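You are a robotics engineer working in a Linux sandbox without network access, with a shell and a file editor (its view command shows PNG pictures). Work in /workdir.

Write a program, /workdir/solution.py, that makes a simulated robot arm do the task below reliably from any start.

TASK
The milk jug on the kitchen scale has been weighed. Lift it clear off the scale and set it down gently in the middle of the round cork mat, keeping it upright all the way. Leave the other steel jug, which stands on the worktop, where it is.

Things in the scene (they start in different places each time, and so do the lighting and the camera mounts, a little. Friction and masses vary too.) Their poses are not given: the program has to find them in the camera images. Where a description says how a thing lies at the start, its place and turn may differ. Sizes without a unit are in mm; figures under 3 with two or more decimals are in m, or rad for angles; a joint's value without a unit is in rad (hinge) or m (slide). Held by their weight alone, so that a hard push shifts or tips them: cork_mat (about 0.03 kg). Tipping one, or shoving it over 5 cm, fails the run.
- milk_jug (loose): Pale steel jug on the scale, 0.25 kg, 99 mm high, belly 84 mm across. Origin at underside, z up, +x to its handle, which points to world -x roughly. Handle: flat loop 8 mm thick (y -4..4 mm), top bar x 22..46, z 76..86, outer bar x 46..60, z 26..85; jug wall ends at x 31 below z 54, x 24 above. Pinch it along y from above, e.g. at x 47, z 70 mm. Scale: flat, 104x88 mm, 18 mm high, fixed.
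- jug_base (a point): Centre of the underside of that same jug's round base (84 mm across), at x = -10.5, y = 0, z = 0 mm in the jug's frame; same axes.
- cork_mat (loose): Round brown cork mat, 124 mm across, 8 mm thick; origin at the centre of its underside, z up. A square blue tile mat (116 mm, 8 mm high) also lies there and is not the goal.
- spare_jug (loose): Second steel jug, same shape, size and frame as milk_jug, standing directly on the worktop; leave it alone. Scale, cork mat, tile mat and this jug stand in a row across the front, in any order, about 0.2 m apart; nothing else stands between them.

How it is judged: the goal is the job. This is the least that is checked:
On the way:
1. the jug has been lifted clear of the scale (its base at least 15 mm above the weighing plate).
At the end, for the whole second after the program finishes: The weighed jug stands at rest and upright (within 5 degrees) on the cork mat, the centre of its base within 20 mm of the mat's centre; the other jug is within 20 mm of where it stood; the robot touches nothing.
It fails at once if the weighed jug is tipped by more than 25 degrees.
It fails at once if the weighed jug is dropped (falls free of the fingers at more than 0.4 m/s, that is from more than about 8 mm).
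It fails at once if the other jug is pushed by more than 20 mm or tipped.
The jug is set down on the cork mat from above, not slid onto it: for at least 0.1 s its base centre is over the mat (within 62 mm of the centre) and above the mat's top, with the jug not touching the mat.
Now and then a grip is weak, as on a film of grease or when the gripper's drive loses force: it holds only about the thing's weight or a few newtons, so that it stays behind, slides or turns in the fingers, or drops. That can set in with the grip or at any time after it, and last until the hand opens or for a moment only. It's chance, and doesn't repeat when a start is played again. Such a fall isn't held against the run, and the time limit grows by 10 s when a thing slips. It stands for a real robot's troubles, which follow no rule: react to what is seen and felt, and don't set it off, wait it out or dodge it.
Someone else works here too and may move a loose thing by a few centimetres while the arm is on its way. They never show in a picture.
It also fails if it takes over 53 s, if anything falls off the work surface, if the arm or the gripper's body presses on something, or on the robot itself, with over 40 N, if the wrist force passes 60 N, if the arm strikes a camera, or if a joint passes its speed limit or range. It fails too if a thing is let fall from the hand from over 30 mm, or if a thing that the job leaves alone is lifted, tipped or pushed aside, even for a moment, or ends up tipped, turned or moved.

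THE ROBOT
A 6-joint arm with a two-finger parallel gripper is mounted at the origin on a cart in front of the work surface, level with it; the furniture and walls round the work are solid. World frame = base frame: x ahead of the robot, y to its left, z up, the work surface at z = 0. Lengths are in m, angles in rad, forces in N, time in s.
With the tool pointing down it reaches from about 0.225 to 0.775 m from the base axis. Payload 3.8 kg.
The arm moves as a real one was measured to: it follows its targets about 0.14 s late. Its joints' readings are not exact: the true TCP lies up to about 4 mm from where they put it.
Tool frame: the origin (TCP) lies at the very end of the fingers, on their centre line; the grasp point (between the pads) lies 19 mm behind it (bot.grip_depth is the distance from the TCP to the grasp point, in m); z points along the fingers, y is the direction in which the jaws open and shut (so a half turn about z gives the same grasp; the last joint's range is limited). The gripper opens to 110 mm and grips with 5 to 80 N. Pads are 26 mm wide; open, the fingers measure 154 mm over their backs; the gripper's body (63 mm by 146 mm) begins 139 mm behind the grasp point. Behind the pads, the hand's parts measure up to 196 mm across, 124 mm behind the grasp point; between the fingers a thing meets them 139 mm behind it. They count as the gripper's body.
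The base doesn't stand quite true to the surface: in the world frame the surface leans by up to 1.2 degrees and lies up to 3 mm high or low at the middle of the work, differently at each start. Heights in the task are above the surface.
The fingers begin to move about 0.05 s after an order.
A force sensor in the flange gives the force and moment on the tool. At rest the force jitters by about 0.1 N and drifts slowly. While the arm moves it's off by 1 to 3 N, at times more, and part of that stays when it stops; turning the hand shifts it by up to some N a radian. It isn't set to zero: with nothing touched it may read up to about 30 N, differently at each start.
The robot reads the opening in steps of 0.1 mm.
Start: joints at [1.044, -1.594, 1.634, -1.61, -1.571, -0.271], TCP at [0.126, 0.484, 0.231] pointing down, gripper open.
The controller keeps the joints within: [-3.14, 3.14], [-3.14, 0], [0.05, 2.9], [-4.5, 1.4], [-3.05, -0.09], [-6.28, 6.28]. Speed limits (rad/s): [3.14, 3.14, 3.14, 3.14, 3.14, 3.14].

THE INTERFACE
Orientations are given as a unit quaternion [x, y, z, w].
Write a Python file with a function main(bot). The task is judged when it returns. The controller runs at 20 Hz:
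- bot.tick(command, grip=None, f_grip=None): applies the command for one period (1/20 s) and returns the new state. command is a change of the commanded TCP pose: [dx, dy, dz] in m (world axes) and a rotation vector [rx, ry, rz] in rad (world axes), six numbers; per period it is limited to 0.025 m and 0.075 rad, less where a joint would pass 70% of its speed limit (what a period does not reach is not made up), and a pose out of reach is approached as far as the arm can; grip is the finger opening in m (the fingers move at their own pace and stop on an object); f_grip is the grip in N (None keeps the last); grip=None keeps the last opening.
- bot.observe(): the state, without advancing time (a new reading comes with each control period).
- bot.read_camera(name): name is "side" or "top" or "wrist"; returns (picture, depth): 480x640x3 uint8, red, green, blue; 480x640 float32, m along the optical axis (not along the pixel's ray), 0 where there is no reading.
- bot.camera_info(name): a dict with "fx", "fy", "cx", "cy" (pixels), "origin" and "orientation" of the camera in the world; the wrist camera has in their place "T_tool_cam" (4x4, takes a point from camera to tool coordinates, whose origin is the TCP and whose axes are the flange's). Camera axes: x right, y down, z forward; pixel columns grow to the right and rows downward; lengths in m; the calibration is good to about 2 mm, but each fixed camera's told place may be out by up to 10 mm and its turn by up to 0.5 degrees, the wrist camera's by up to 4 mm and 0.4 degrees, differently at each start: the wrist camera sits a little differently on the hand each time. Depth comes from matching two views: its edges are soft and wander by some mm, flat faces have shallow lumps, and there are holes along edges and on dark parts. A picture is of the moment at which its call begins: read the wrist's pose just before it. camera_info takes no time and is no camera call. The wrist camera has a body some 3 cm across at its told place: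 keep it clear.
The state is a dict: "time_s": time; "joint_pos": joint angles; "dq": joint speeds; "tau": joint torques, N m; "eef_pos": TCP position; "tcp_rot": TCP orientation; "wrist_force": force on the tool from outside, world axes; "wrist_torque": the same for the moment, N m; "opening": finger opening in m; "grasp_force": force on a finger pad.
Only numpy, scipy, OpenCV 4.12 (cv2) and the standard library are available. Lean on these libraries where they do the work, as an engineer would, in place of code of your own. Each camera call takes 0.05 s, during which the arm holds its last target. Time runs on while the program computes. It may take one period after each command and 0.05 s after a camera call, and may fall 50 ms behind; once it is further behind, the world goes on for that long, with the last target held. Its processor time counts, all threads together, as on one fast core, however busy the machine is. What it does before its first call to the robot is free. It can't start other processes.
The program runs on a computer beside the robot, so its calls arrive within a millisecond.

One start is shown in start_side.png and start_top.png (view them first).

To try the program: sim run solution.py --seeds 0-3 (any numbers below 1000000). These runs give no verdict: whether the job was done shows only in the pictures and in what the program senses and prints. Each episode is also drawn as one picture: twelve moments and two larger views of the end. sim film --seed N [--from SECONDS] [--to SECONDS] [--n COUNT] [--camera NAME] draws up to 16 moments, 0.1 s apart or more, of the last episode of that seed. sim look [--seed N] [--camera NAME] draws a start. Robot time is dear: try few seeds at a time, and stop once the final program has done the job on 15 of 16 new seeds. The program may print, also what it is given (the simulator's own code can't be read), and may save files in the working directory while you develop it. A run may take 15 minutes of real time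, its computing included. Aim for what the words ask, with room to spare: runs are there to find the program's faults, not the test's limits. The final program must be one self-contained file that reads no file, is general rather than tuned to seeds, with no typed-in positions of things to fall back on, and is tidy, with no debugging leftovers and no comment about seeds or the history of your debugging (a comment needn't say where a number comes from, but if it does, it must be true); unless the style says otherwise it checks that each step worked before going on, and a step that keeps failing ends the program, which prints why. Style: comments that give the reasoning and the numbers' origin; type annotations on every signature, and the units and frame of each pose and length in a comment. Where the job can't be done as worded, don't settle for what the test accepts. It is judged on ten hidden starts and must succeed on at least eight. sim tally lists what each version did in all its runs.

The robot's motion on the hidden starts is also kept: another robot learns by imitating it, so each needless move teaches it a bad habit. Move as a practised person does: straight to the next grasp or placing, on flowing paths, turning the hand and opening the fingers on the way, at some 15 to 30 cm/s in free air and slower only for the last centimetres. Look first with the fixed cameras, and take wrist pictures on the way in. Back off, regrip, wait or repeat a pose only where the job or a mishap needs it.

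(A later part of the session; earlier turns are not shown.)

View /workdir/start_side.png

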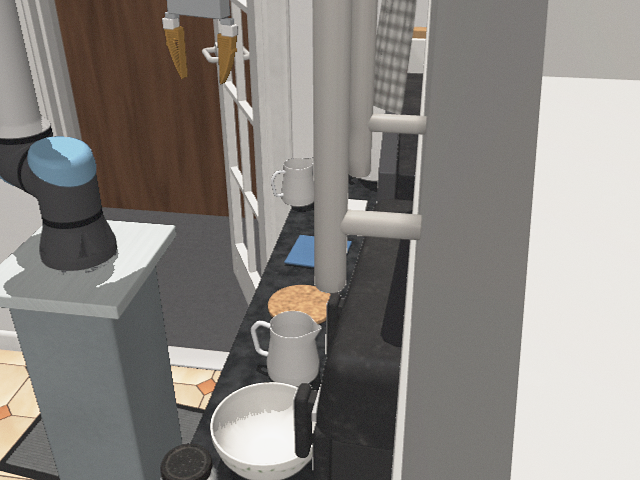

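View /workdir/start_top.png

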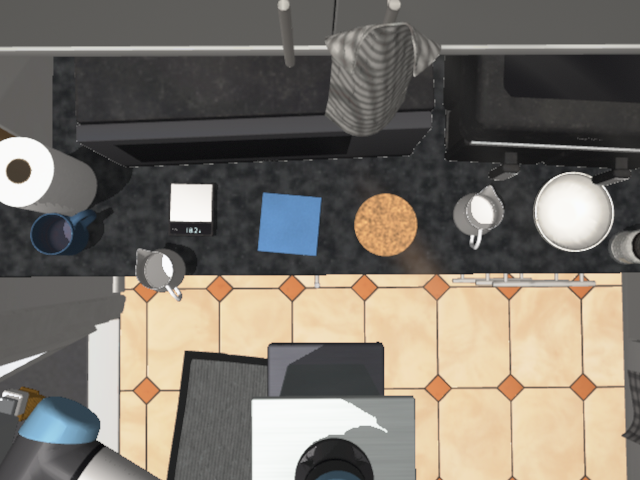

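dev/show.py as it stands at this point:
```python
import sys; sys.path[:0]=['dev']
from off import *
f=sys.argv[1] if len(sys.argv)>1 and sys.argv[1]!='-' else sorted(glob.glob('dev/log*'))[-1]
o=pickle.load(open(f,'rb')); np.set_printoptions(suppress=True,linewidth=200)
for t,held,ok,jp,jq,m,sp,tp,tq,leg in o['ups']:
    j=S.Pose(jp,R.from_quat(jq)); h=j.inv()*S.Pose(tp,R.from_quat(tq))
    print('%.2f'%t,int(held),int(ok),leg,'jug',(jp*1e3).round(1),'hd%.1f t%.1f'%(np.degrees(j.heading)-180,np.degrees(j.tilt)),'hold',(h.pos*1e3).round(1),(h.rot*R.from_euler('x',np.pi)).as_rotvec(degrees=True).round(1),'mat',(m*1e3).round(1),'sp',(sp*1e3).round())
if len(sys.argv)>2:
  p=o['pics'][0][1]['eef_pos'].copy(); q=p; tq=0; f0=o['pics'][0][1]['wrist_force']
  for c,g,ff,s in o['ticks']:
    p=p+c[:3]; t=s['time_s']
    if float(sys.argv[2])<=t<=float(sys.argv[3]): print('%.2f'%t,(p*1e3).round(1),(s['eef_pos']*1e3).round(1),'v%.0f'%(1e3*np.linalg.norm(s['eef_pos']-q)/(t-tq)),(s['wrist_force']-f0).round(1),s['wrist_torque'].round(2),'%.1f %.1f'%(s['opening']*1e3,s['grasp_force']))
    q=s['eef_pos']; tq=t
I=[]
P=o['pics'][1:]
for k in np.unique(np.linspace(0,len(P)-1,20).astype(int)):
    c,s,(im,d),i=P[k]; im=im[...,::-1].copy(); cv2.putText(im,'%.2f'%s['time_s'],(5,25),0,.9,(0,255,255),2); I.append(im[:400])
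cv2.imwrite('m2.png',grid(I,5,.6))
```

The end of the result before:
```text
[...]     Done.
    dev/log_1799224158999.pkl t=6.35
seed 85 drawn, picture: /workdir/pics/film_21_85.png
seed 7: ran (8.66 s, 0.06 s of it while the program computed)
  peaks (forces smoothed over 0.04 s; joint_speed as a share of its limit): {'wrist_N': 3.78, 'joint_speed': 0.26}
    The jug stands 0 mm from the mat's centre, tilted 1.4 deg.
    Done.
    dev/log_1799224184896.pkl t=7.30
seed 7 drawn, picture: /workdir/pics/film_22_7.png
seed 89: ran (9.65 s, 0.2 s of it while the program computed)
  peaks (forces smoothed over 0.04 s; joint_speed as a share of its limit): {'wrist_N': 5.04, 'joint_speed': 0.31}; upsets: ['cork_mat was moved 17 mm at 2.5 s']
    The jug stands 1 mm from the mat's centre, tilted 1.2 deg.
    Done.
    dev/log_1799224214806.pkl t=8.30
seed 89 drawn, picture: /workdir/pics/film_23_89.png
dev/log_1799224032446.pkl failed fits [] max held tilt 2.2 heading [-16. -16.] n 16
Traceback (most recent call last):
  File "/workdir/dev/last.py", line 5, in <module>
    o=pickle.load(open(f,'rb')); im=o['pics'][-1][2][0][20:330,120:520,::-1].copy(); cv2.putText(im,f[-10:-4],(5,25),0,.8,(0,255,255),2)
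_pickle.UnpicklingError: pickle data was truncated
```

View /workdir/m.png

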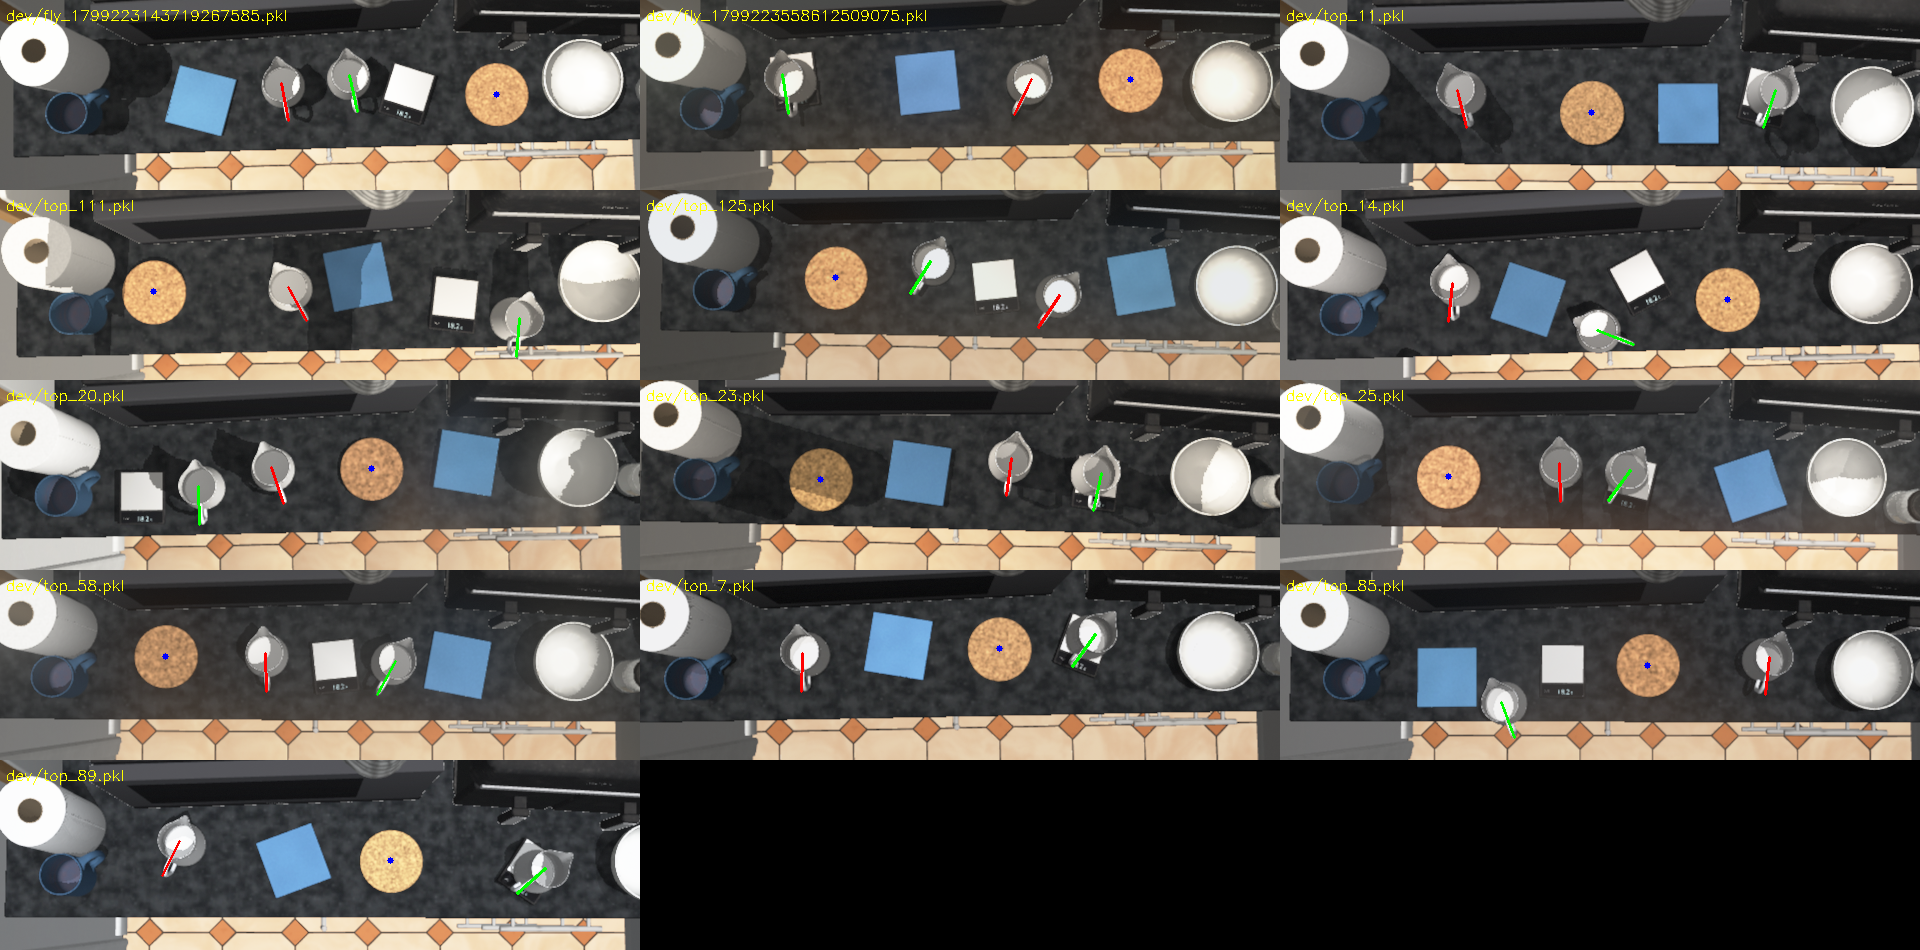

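```bash
cd /workdir; rm dev/log_1799224090981.pkl; python3 dev/show.py dev/log_1799224121077.pkl 3.9 6.0; python3 -c "
import pickle,glob
for f in sorted(glob.glob('dev/log*')):
    o=pickle.load(open(f,'rb')); a=[t[3]['opening']*1e3 for t in o['ticks'] if t[3]['grasp_force']>50]; print(f,min(a),max(a))"
```

View /workdir/m2.png

```text
2.50 0 1 0 jug [ 497.6 -228.8   27.5] hd-7.1 t0.8 hold [ 157.3 -163.7  144.7] [-0.4  0.9 18. ] mat [482.9 295.6   6.9] sp [530. -71.   7.]
2.77 0 1 0 jug [ 498.2 -228.3   27.3] hd-7.7 t0.6 hold [ 129.7 -112.3  137.3] [-0.1  1.1 12.2] mat [482.9 295.6   6.9] sp [529. -65.   7.]
3.07 0 1 1 jug [ 499.1 -228.3   27.3] hd-7.3 t0.7 hold [ 86.2 -43.1 130. ] [-0.1  0.6  4.1] mat [482.9 295.6   6.9] sp [527. -61.   7.]
3.32 0 1 2 jug [ 500.8 -227.3   27.3] hd-6.5 t0.7 hold [ 62.7  -6.3 113.2] [ 0.5 -0.2 -0.5] mat [482.9 295.6   6.9] sp [524. -58.   7.]
3.57 0 1 3 jug [ 500.7 -227.5   27.2] hd-7.7 t0.4 hold [59.1  0.8 80. ] [ 0.5 -0.   0.3] mat [482.9 295.6   6.9] sp [525. -61.   7.]
3.82 0 1 3 jug [ 501.1 -227.9   27.3] hd-7.7 t0.6 hold [58.6  0.7 60.8] [ 0.3 -0.1  0.6] mat [482.9 295.6   6.9] sp [525. -61.   7.]
4.22 1 1 3 jug [ 501.2 -227.7   27.5] hd-7.9 t0.8 hold [57.8  0.3 51. ] [-0.1  0.1  0.2] mat [482.9 295.6   6.9] sp [525. -61.   7.]
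4.57 1 1 2 jug [ 500.1 -228.4   29.5] hd-7.8 t0.9 hold [57.5 -0.6 51.2] [-0.2  0.6  0.1] mat [482.9 295.6   6.9] sp [525. -61.   7.]
4.72 1 1 2 jug [ 499.9 -228.2   37.4] hd-8.4 t1.0 hold [57.6  0.1 51.1] [-0.3  0.6  0.7] mat [482.9 295.6   6.9] sp [525. -61.   7.]
4.87 1 1 3 jug [ 499.7 -226.2   54.7] hd-8.9 t1.2 hold [57.5  0.2 51.2] [-0.6  0.6  1.2] mat [482.9 295.6   6.9] sp [525. -59.   7.]
5.02 1 1 3 jug [ 499.5 -218.    83.6] hd-7.0 t1.4 hold [57.4 -1.9 51.2] [-0.8  0.6 -0.7] mat [482.9 295.6   6.9] sp [526. -59.   7.]
5.17 1 1 3 jug [ 499.3 -201.4  113.8] hd-10.3 t1.8 hold [57.5  0.9 51.2] [-1.1  0.5  2.6] mat [482.9 295.6   6.9] sp [526. -60.   7.]
5.42 1 1 3 jug [ 497.9 -143.2  133.3] hd-7.1 t0.5 hold [57.5  0.3 51.2] [ 0.3  0.6 -0.5] mat [482.9 295.6   6.9] sp [523. -60.   7.]
6.57 0 0 1 jug [ 497.9 -143.2  133.3] hd-7.1 t0.5 hold [ 70.  -73.7 120.7] [ 0.3  0.7 -0.5] mat [480.1 300.4  11.9] sp [523. -66.   7.]
6.62 0 0 1 jug [ 497.9 -143.2  133.3] hd-7.1 t0.5 hold [ 70.1 -73.7 123. ] [ 0.3  0.7 -0.5] mat [479.8 301.1  11.8] sp [523. -64.   7.]
6.67 0 0 1 jug [ 497.9 -143.2  133.3] hd-7.1 t0.5 hold [ 70.1 -73.7 124.4] [ 0.3  0.7 -0.5] mat [479.8 300.9  11.8] sp [524. -65.   7.]
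3.92 [ 443.4 -219.5   78.6] [ 442.9 -219.9   82.5] v52 [-3.  -5.3  0. ] [ 0.05 -0.1  -0.55] 45.0 0.0
3.97 [ 443.5 -219.4   78.2] [ 443.1 -219.7   80.9] v33 [-2.6 -5.4 -0.1] [ 0.03 -0.1  -0.55] 45.0 0.0
4.02 [ 443.6 -219.3   78. ] [ 443.2 -219.6   79.7] v25 [-3.2 -5.4  0.4] [ 0.05 -0.1  -0.56] 45.0 0.0
4.07 [ 443.7 -219.4   78. ] [ 443.4 -219.5   78.9] v16 [-2.8 -5.4  0.4] [ 0.05 -0.09 -0.55] 35.8 0.0
4.12 [ 443.8 -219.4   78. ] [ 443.5 -219.4   78.4] v10 [-2.7 -5.   1. ] [ 0.03 -0.1  -0.56] 19.1 0.0
4.17 [ 443.8 -219.5   78. ] [ 443.6 -219.4   78.2] v5 [-2.6 -3.8  1.2] [ 0.47 -0.09 -0.56] 6.7 1.4
4.22 [ 443.9 -219.5   78. ] [ 443.7 -219.4   78.1] v2 [-3.7 -4.6  2.4] [ 0.13  0.26 -0.55] 3.5 70.0
4.32 [ 443.9 -219.5   78.4] [ 443.8 -219.5   78.2] v1 [-3.8 -4.6  2.5] [ 0.16  0.22 -0.55] 3.5 70.0
4.37 [ 443.9 -219.5   79.1] [ 443.8 -219.5   78.2] v1 [-3.1 -5.   0.5] [ 0.09 -0.03 -0.54] 3.5 70.0
4.42 [ 443.9 -219.5   80.2] [ 443.8 -219.4   78.4] v4 [-2.6 -5.2 -1.3] [ 0.12 -0.18 -0.54] 3.5 70.0
4.47 [ 443.8 -219.5   81.8] [ 443.8 -219.4   78.8] v9 [-2.8 -4.9 -2.1] [ 0.11 -0.02 -0.55] 3.5 70.0
4.52 [ 443.8 -219.5   84. ] [ 443.6 -219.3   79.7] v17 [-2.5 -5.2 -3.3] [ 0.05  0.11 -0.56] 3.5 70.0
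4.57 [ 443.8 -219.4   88.9] [ 443.6 -219.3   81. ] v27 [-2.9 -5.4 -3.2] [ 0.05  0.09 -0.56] 3.5 70.0
4.67 [ 443.7 -218.9   96.2] [ 443.6 -219.3   85.8] v48 [-2.3 -5.2 -3.5] [ 0.02 -0.01 -0.56] 3.5 70.0
4.72 [ 443.6 -217.2  106.6] [ 443.4 -219.1   88.9] v62 [-2.6 -5.2 -5.1] [ 0.02  0.09 -0.56] 3.5 70.0
4.82 [ 443.5 -213.6  120.4] [ 443.6 -218.    99.9] v111 [-1.7 -5.4 -3.1] [-0.06 -0.08 -0.55] 3.5 70.0
4.87 [ 443.3 -208.1  136.9] [ 443.3 -216.5  106.2] v130 [-3.6 -5.8 -5.9] [-0.14  0.12 -0.57] 3.5 70.0
4.97 [ 443.  -200.5  154.1] [ 443.5 -211.5  125.7] v201 [-1.7 -5.7 -1.8] [-0.   -0.16 -0.54] 3.5 70.0
5.02 [ 442.7 -190.2  168.7] [ 443.2 -207.9  135. ] v201 [-2.1 -6.3 -4.2] [-0.32  0.17 -0.58] 3.5 70.0
5.12 [ 442.2 -176.9  178.9] [ 443.3 -197.   157. ] v245 [-2.9 -4.9 -0.1] [ 0.1  -0.11 -0.52] 3.5 70.0
5.17 [ 441.6 -160.4  184.3] [ 442.9 -190.5  165.1] v208 [-3.6 -8.4 -3.2] [-0.54  0.12 -0.59] 3.5 70.0
5.27 [ 440.9 -141.5  186. ] [ 442.4 -171.4  178.2] v231 [-2.1 -5.3 -0.7] [ 0.38 -0.02 -0.47] 3.5 70.0
5.32 [ 440.5 -128.1  186.1] [ 442.  -161.5  181.6] v210 [-3.  -7.9 -1.7] [-0.49  0.06 -0.6 ] 3.5 70.0
5.37 [ 440.  -114.7  185.9] [ 441.6 -149.4  183.7] v245 [-3.  -5.9 -2.6] [-0.25  0.09 -0.6 ] 3.5 70.0
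5.42 [439.3 -94.4 185.7] [ 441.2 -136.1  184.7] v266 [-2.2 -7.  -2.7] [ 0.2   0.02 -0.5 ] 3.5 70.0
5.52 [438.6 -74.2 185.4] [ 440.1 -108.8  185.4] v274 [-4.8 -5.  -5.5] [ 0.22  0.93 -0.57] 1.8 44.2
5.57 [438.1 -60.7 185.3] [439.6 -96.8 185.3] v240 [-2.4 -6.8 -2.5] [-0.15 -0.25 -0.56] 1.3 48.3
5.62 [438.1 -60.7 185.3] [439.3 -83.5 185.3] v266 [-2.2 -3.6 -3.6] [ 0.41  0.06 -0.55] 1.2 49.3
5.67 [438.1 -60.7 185.3] [438.8 -72.9 185.3] v213 [-2.8 -2.5 -0.1] [ 0.54 -0.07 -0.56] 10.4 0.0
5.72 [438.1 -60.7 185.3] [438.6 -66.8 185.4] v121 [-3.  -3.2  0.5] [ 0.36 -0.08 -0.55] 27.2 0.0
5.77 [438.1 -60.7 185.5] [438.2 -63.6 185.3] v65 [-3.1 -2.8  0.5] [ 0.51  0.01 -0.53] 38.8 0.5
5.82 [438.1 -60.7 186.2] [438.2 -62.  185.4] v31 [-2.6 -4.6 -0.3] [ 0.2  -0.09 -0.54] 42.8 0.1
5.87 [438.1 -60.7 187.9] [438.1 -61.3 185.6] v16 [-3.  -5.  -0.5] [ 0.13 -0.01 -0.55] 44.3 0.1
5.92 [438.1 -60.7 190.9] [438.1 -61.  186.3] v15 [-3.3 -5.  -0.5] [ 0.12 -0.03 -0.55] 44.7 0.1
5.97 [438.1 -60.7 195.3] [438.  -60.8 187.7] v29 [-3.1 -4.8 -0.7] [ 0.07 -0.03 -0.55] 44.9 0.1
dev/log_1799223878734.pkl 3.7079999999999997 3.7079999999999997
dev/log_1799223920301.pkl 3.7079999999999997 3.7079999999999997
dev/log_1799224032446.pkl 3.502 3.502
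dev/log_1799224121077.pkl 3.502 3.502
dev/log_1799224158999.pkl 3.7079999999999997 3.7079999999999997
dev/log_1799224184896.pkl 3.6049999999999995 3.6049999999999995
dev/log_1799224214806.pkl 3.502 3.502
```

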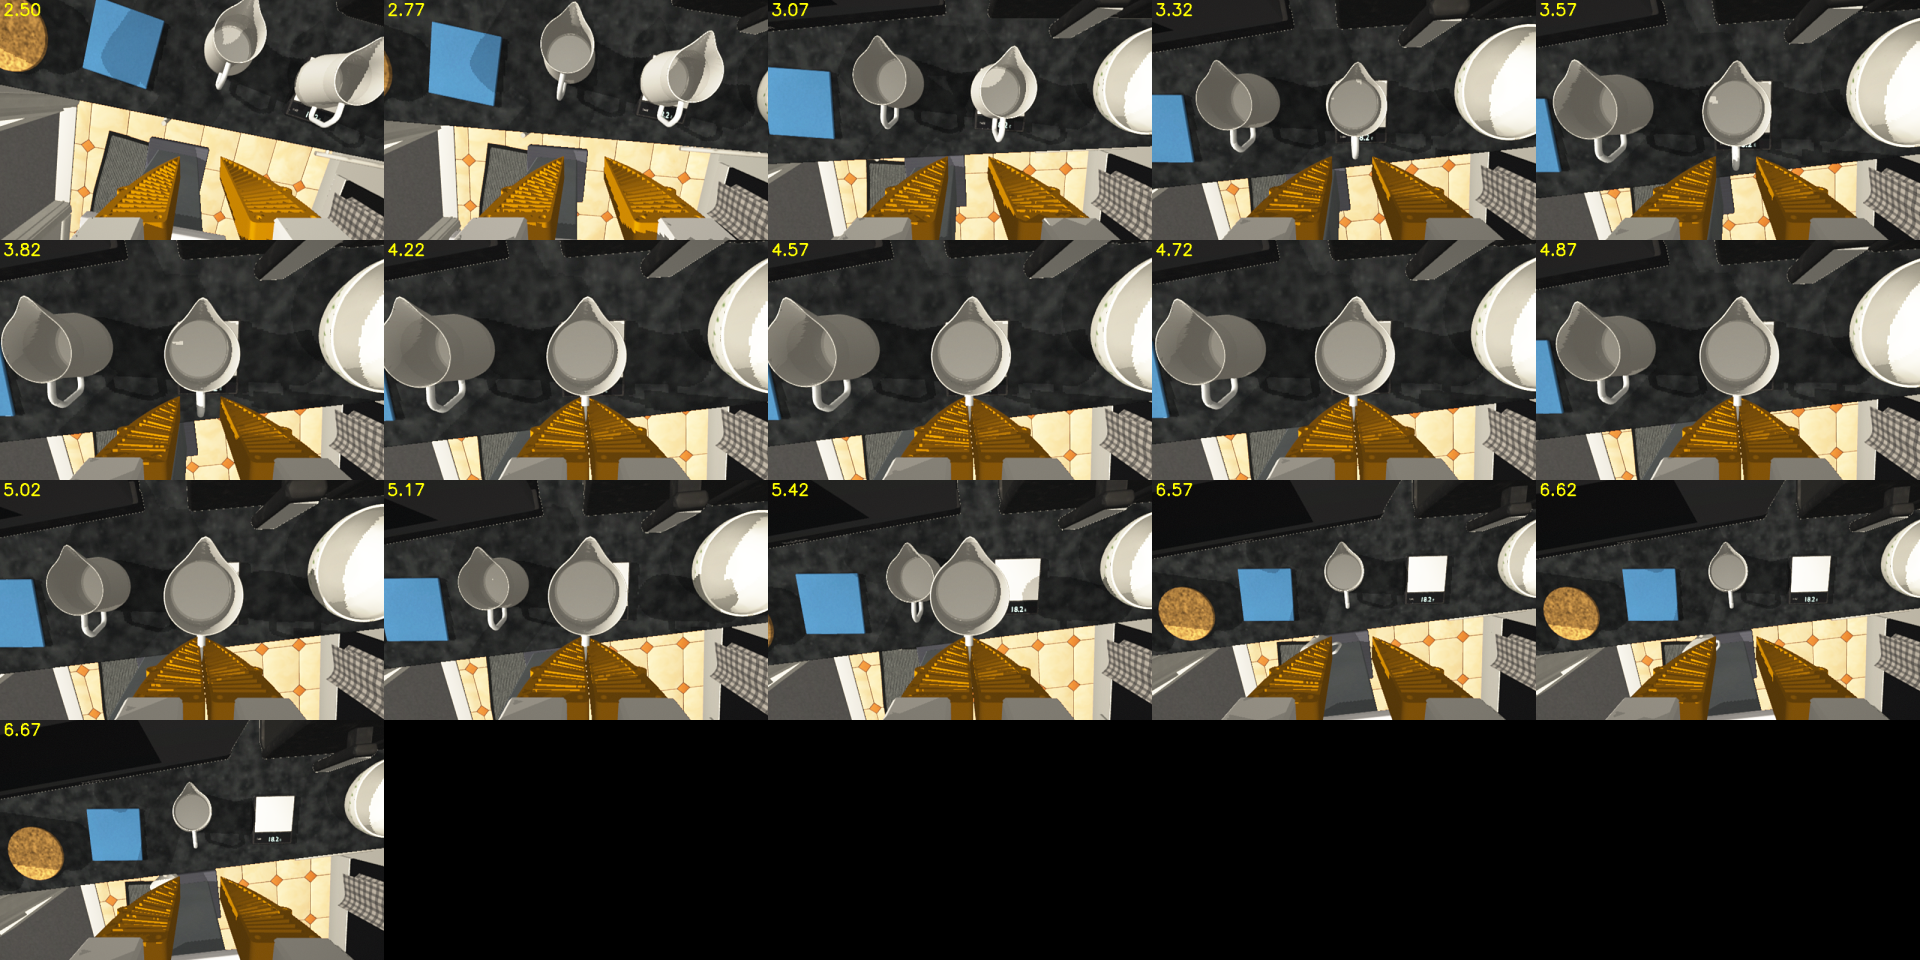

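```bash
cd /workdir; sim film --seed 23 --from 5.3 --to 6.4 --n 12 --camera wrist; sim film --seed 23 --from 5.3 --to 6.4 --n 12 --camera side;  sim film --seed 17 --from 2.0 --to 6.5 --n 16 --camera wrist
```

```text
picture: /workdir/pics/part_0_23.png
picture: /workdir/pics/part_1_23.png
picture: /workdir/pics/part_2_17.png
```

View /workdir/pics/part_0_23.png

View /workdir/pics/part_1_23.png

View /workdir/pics/part_2_17.png

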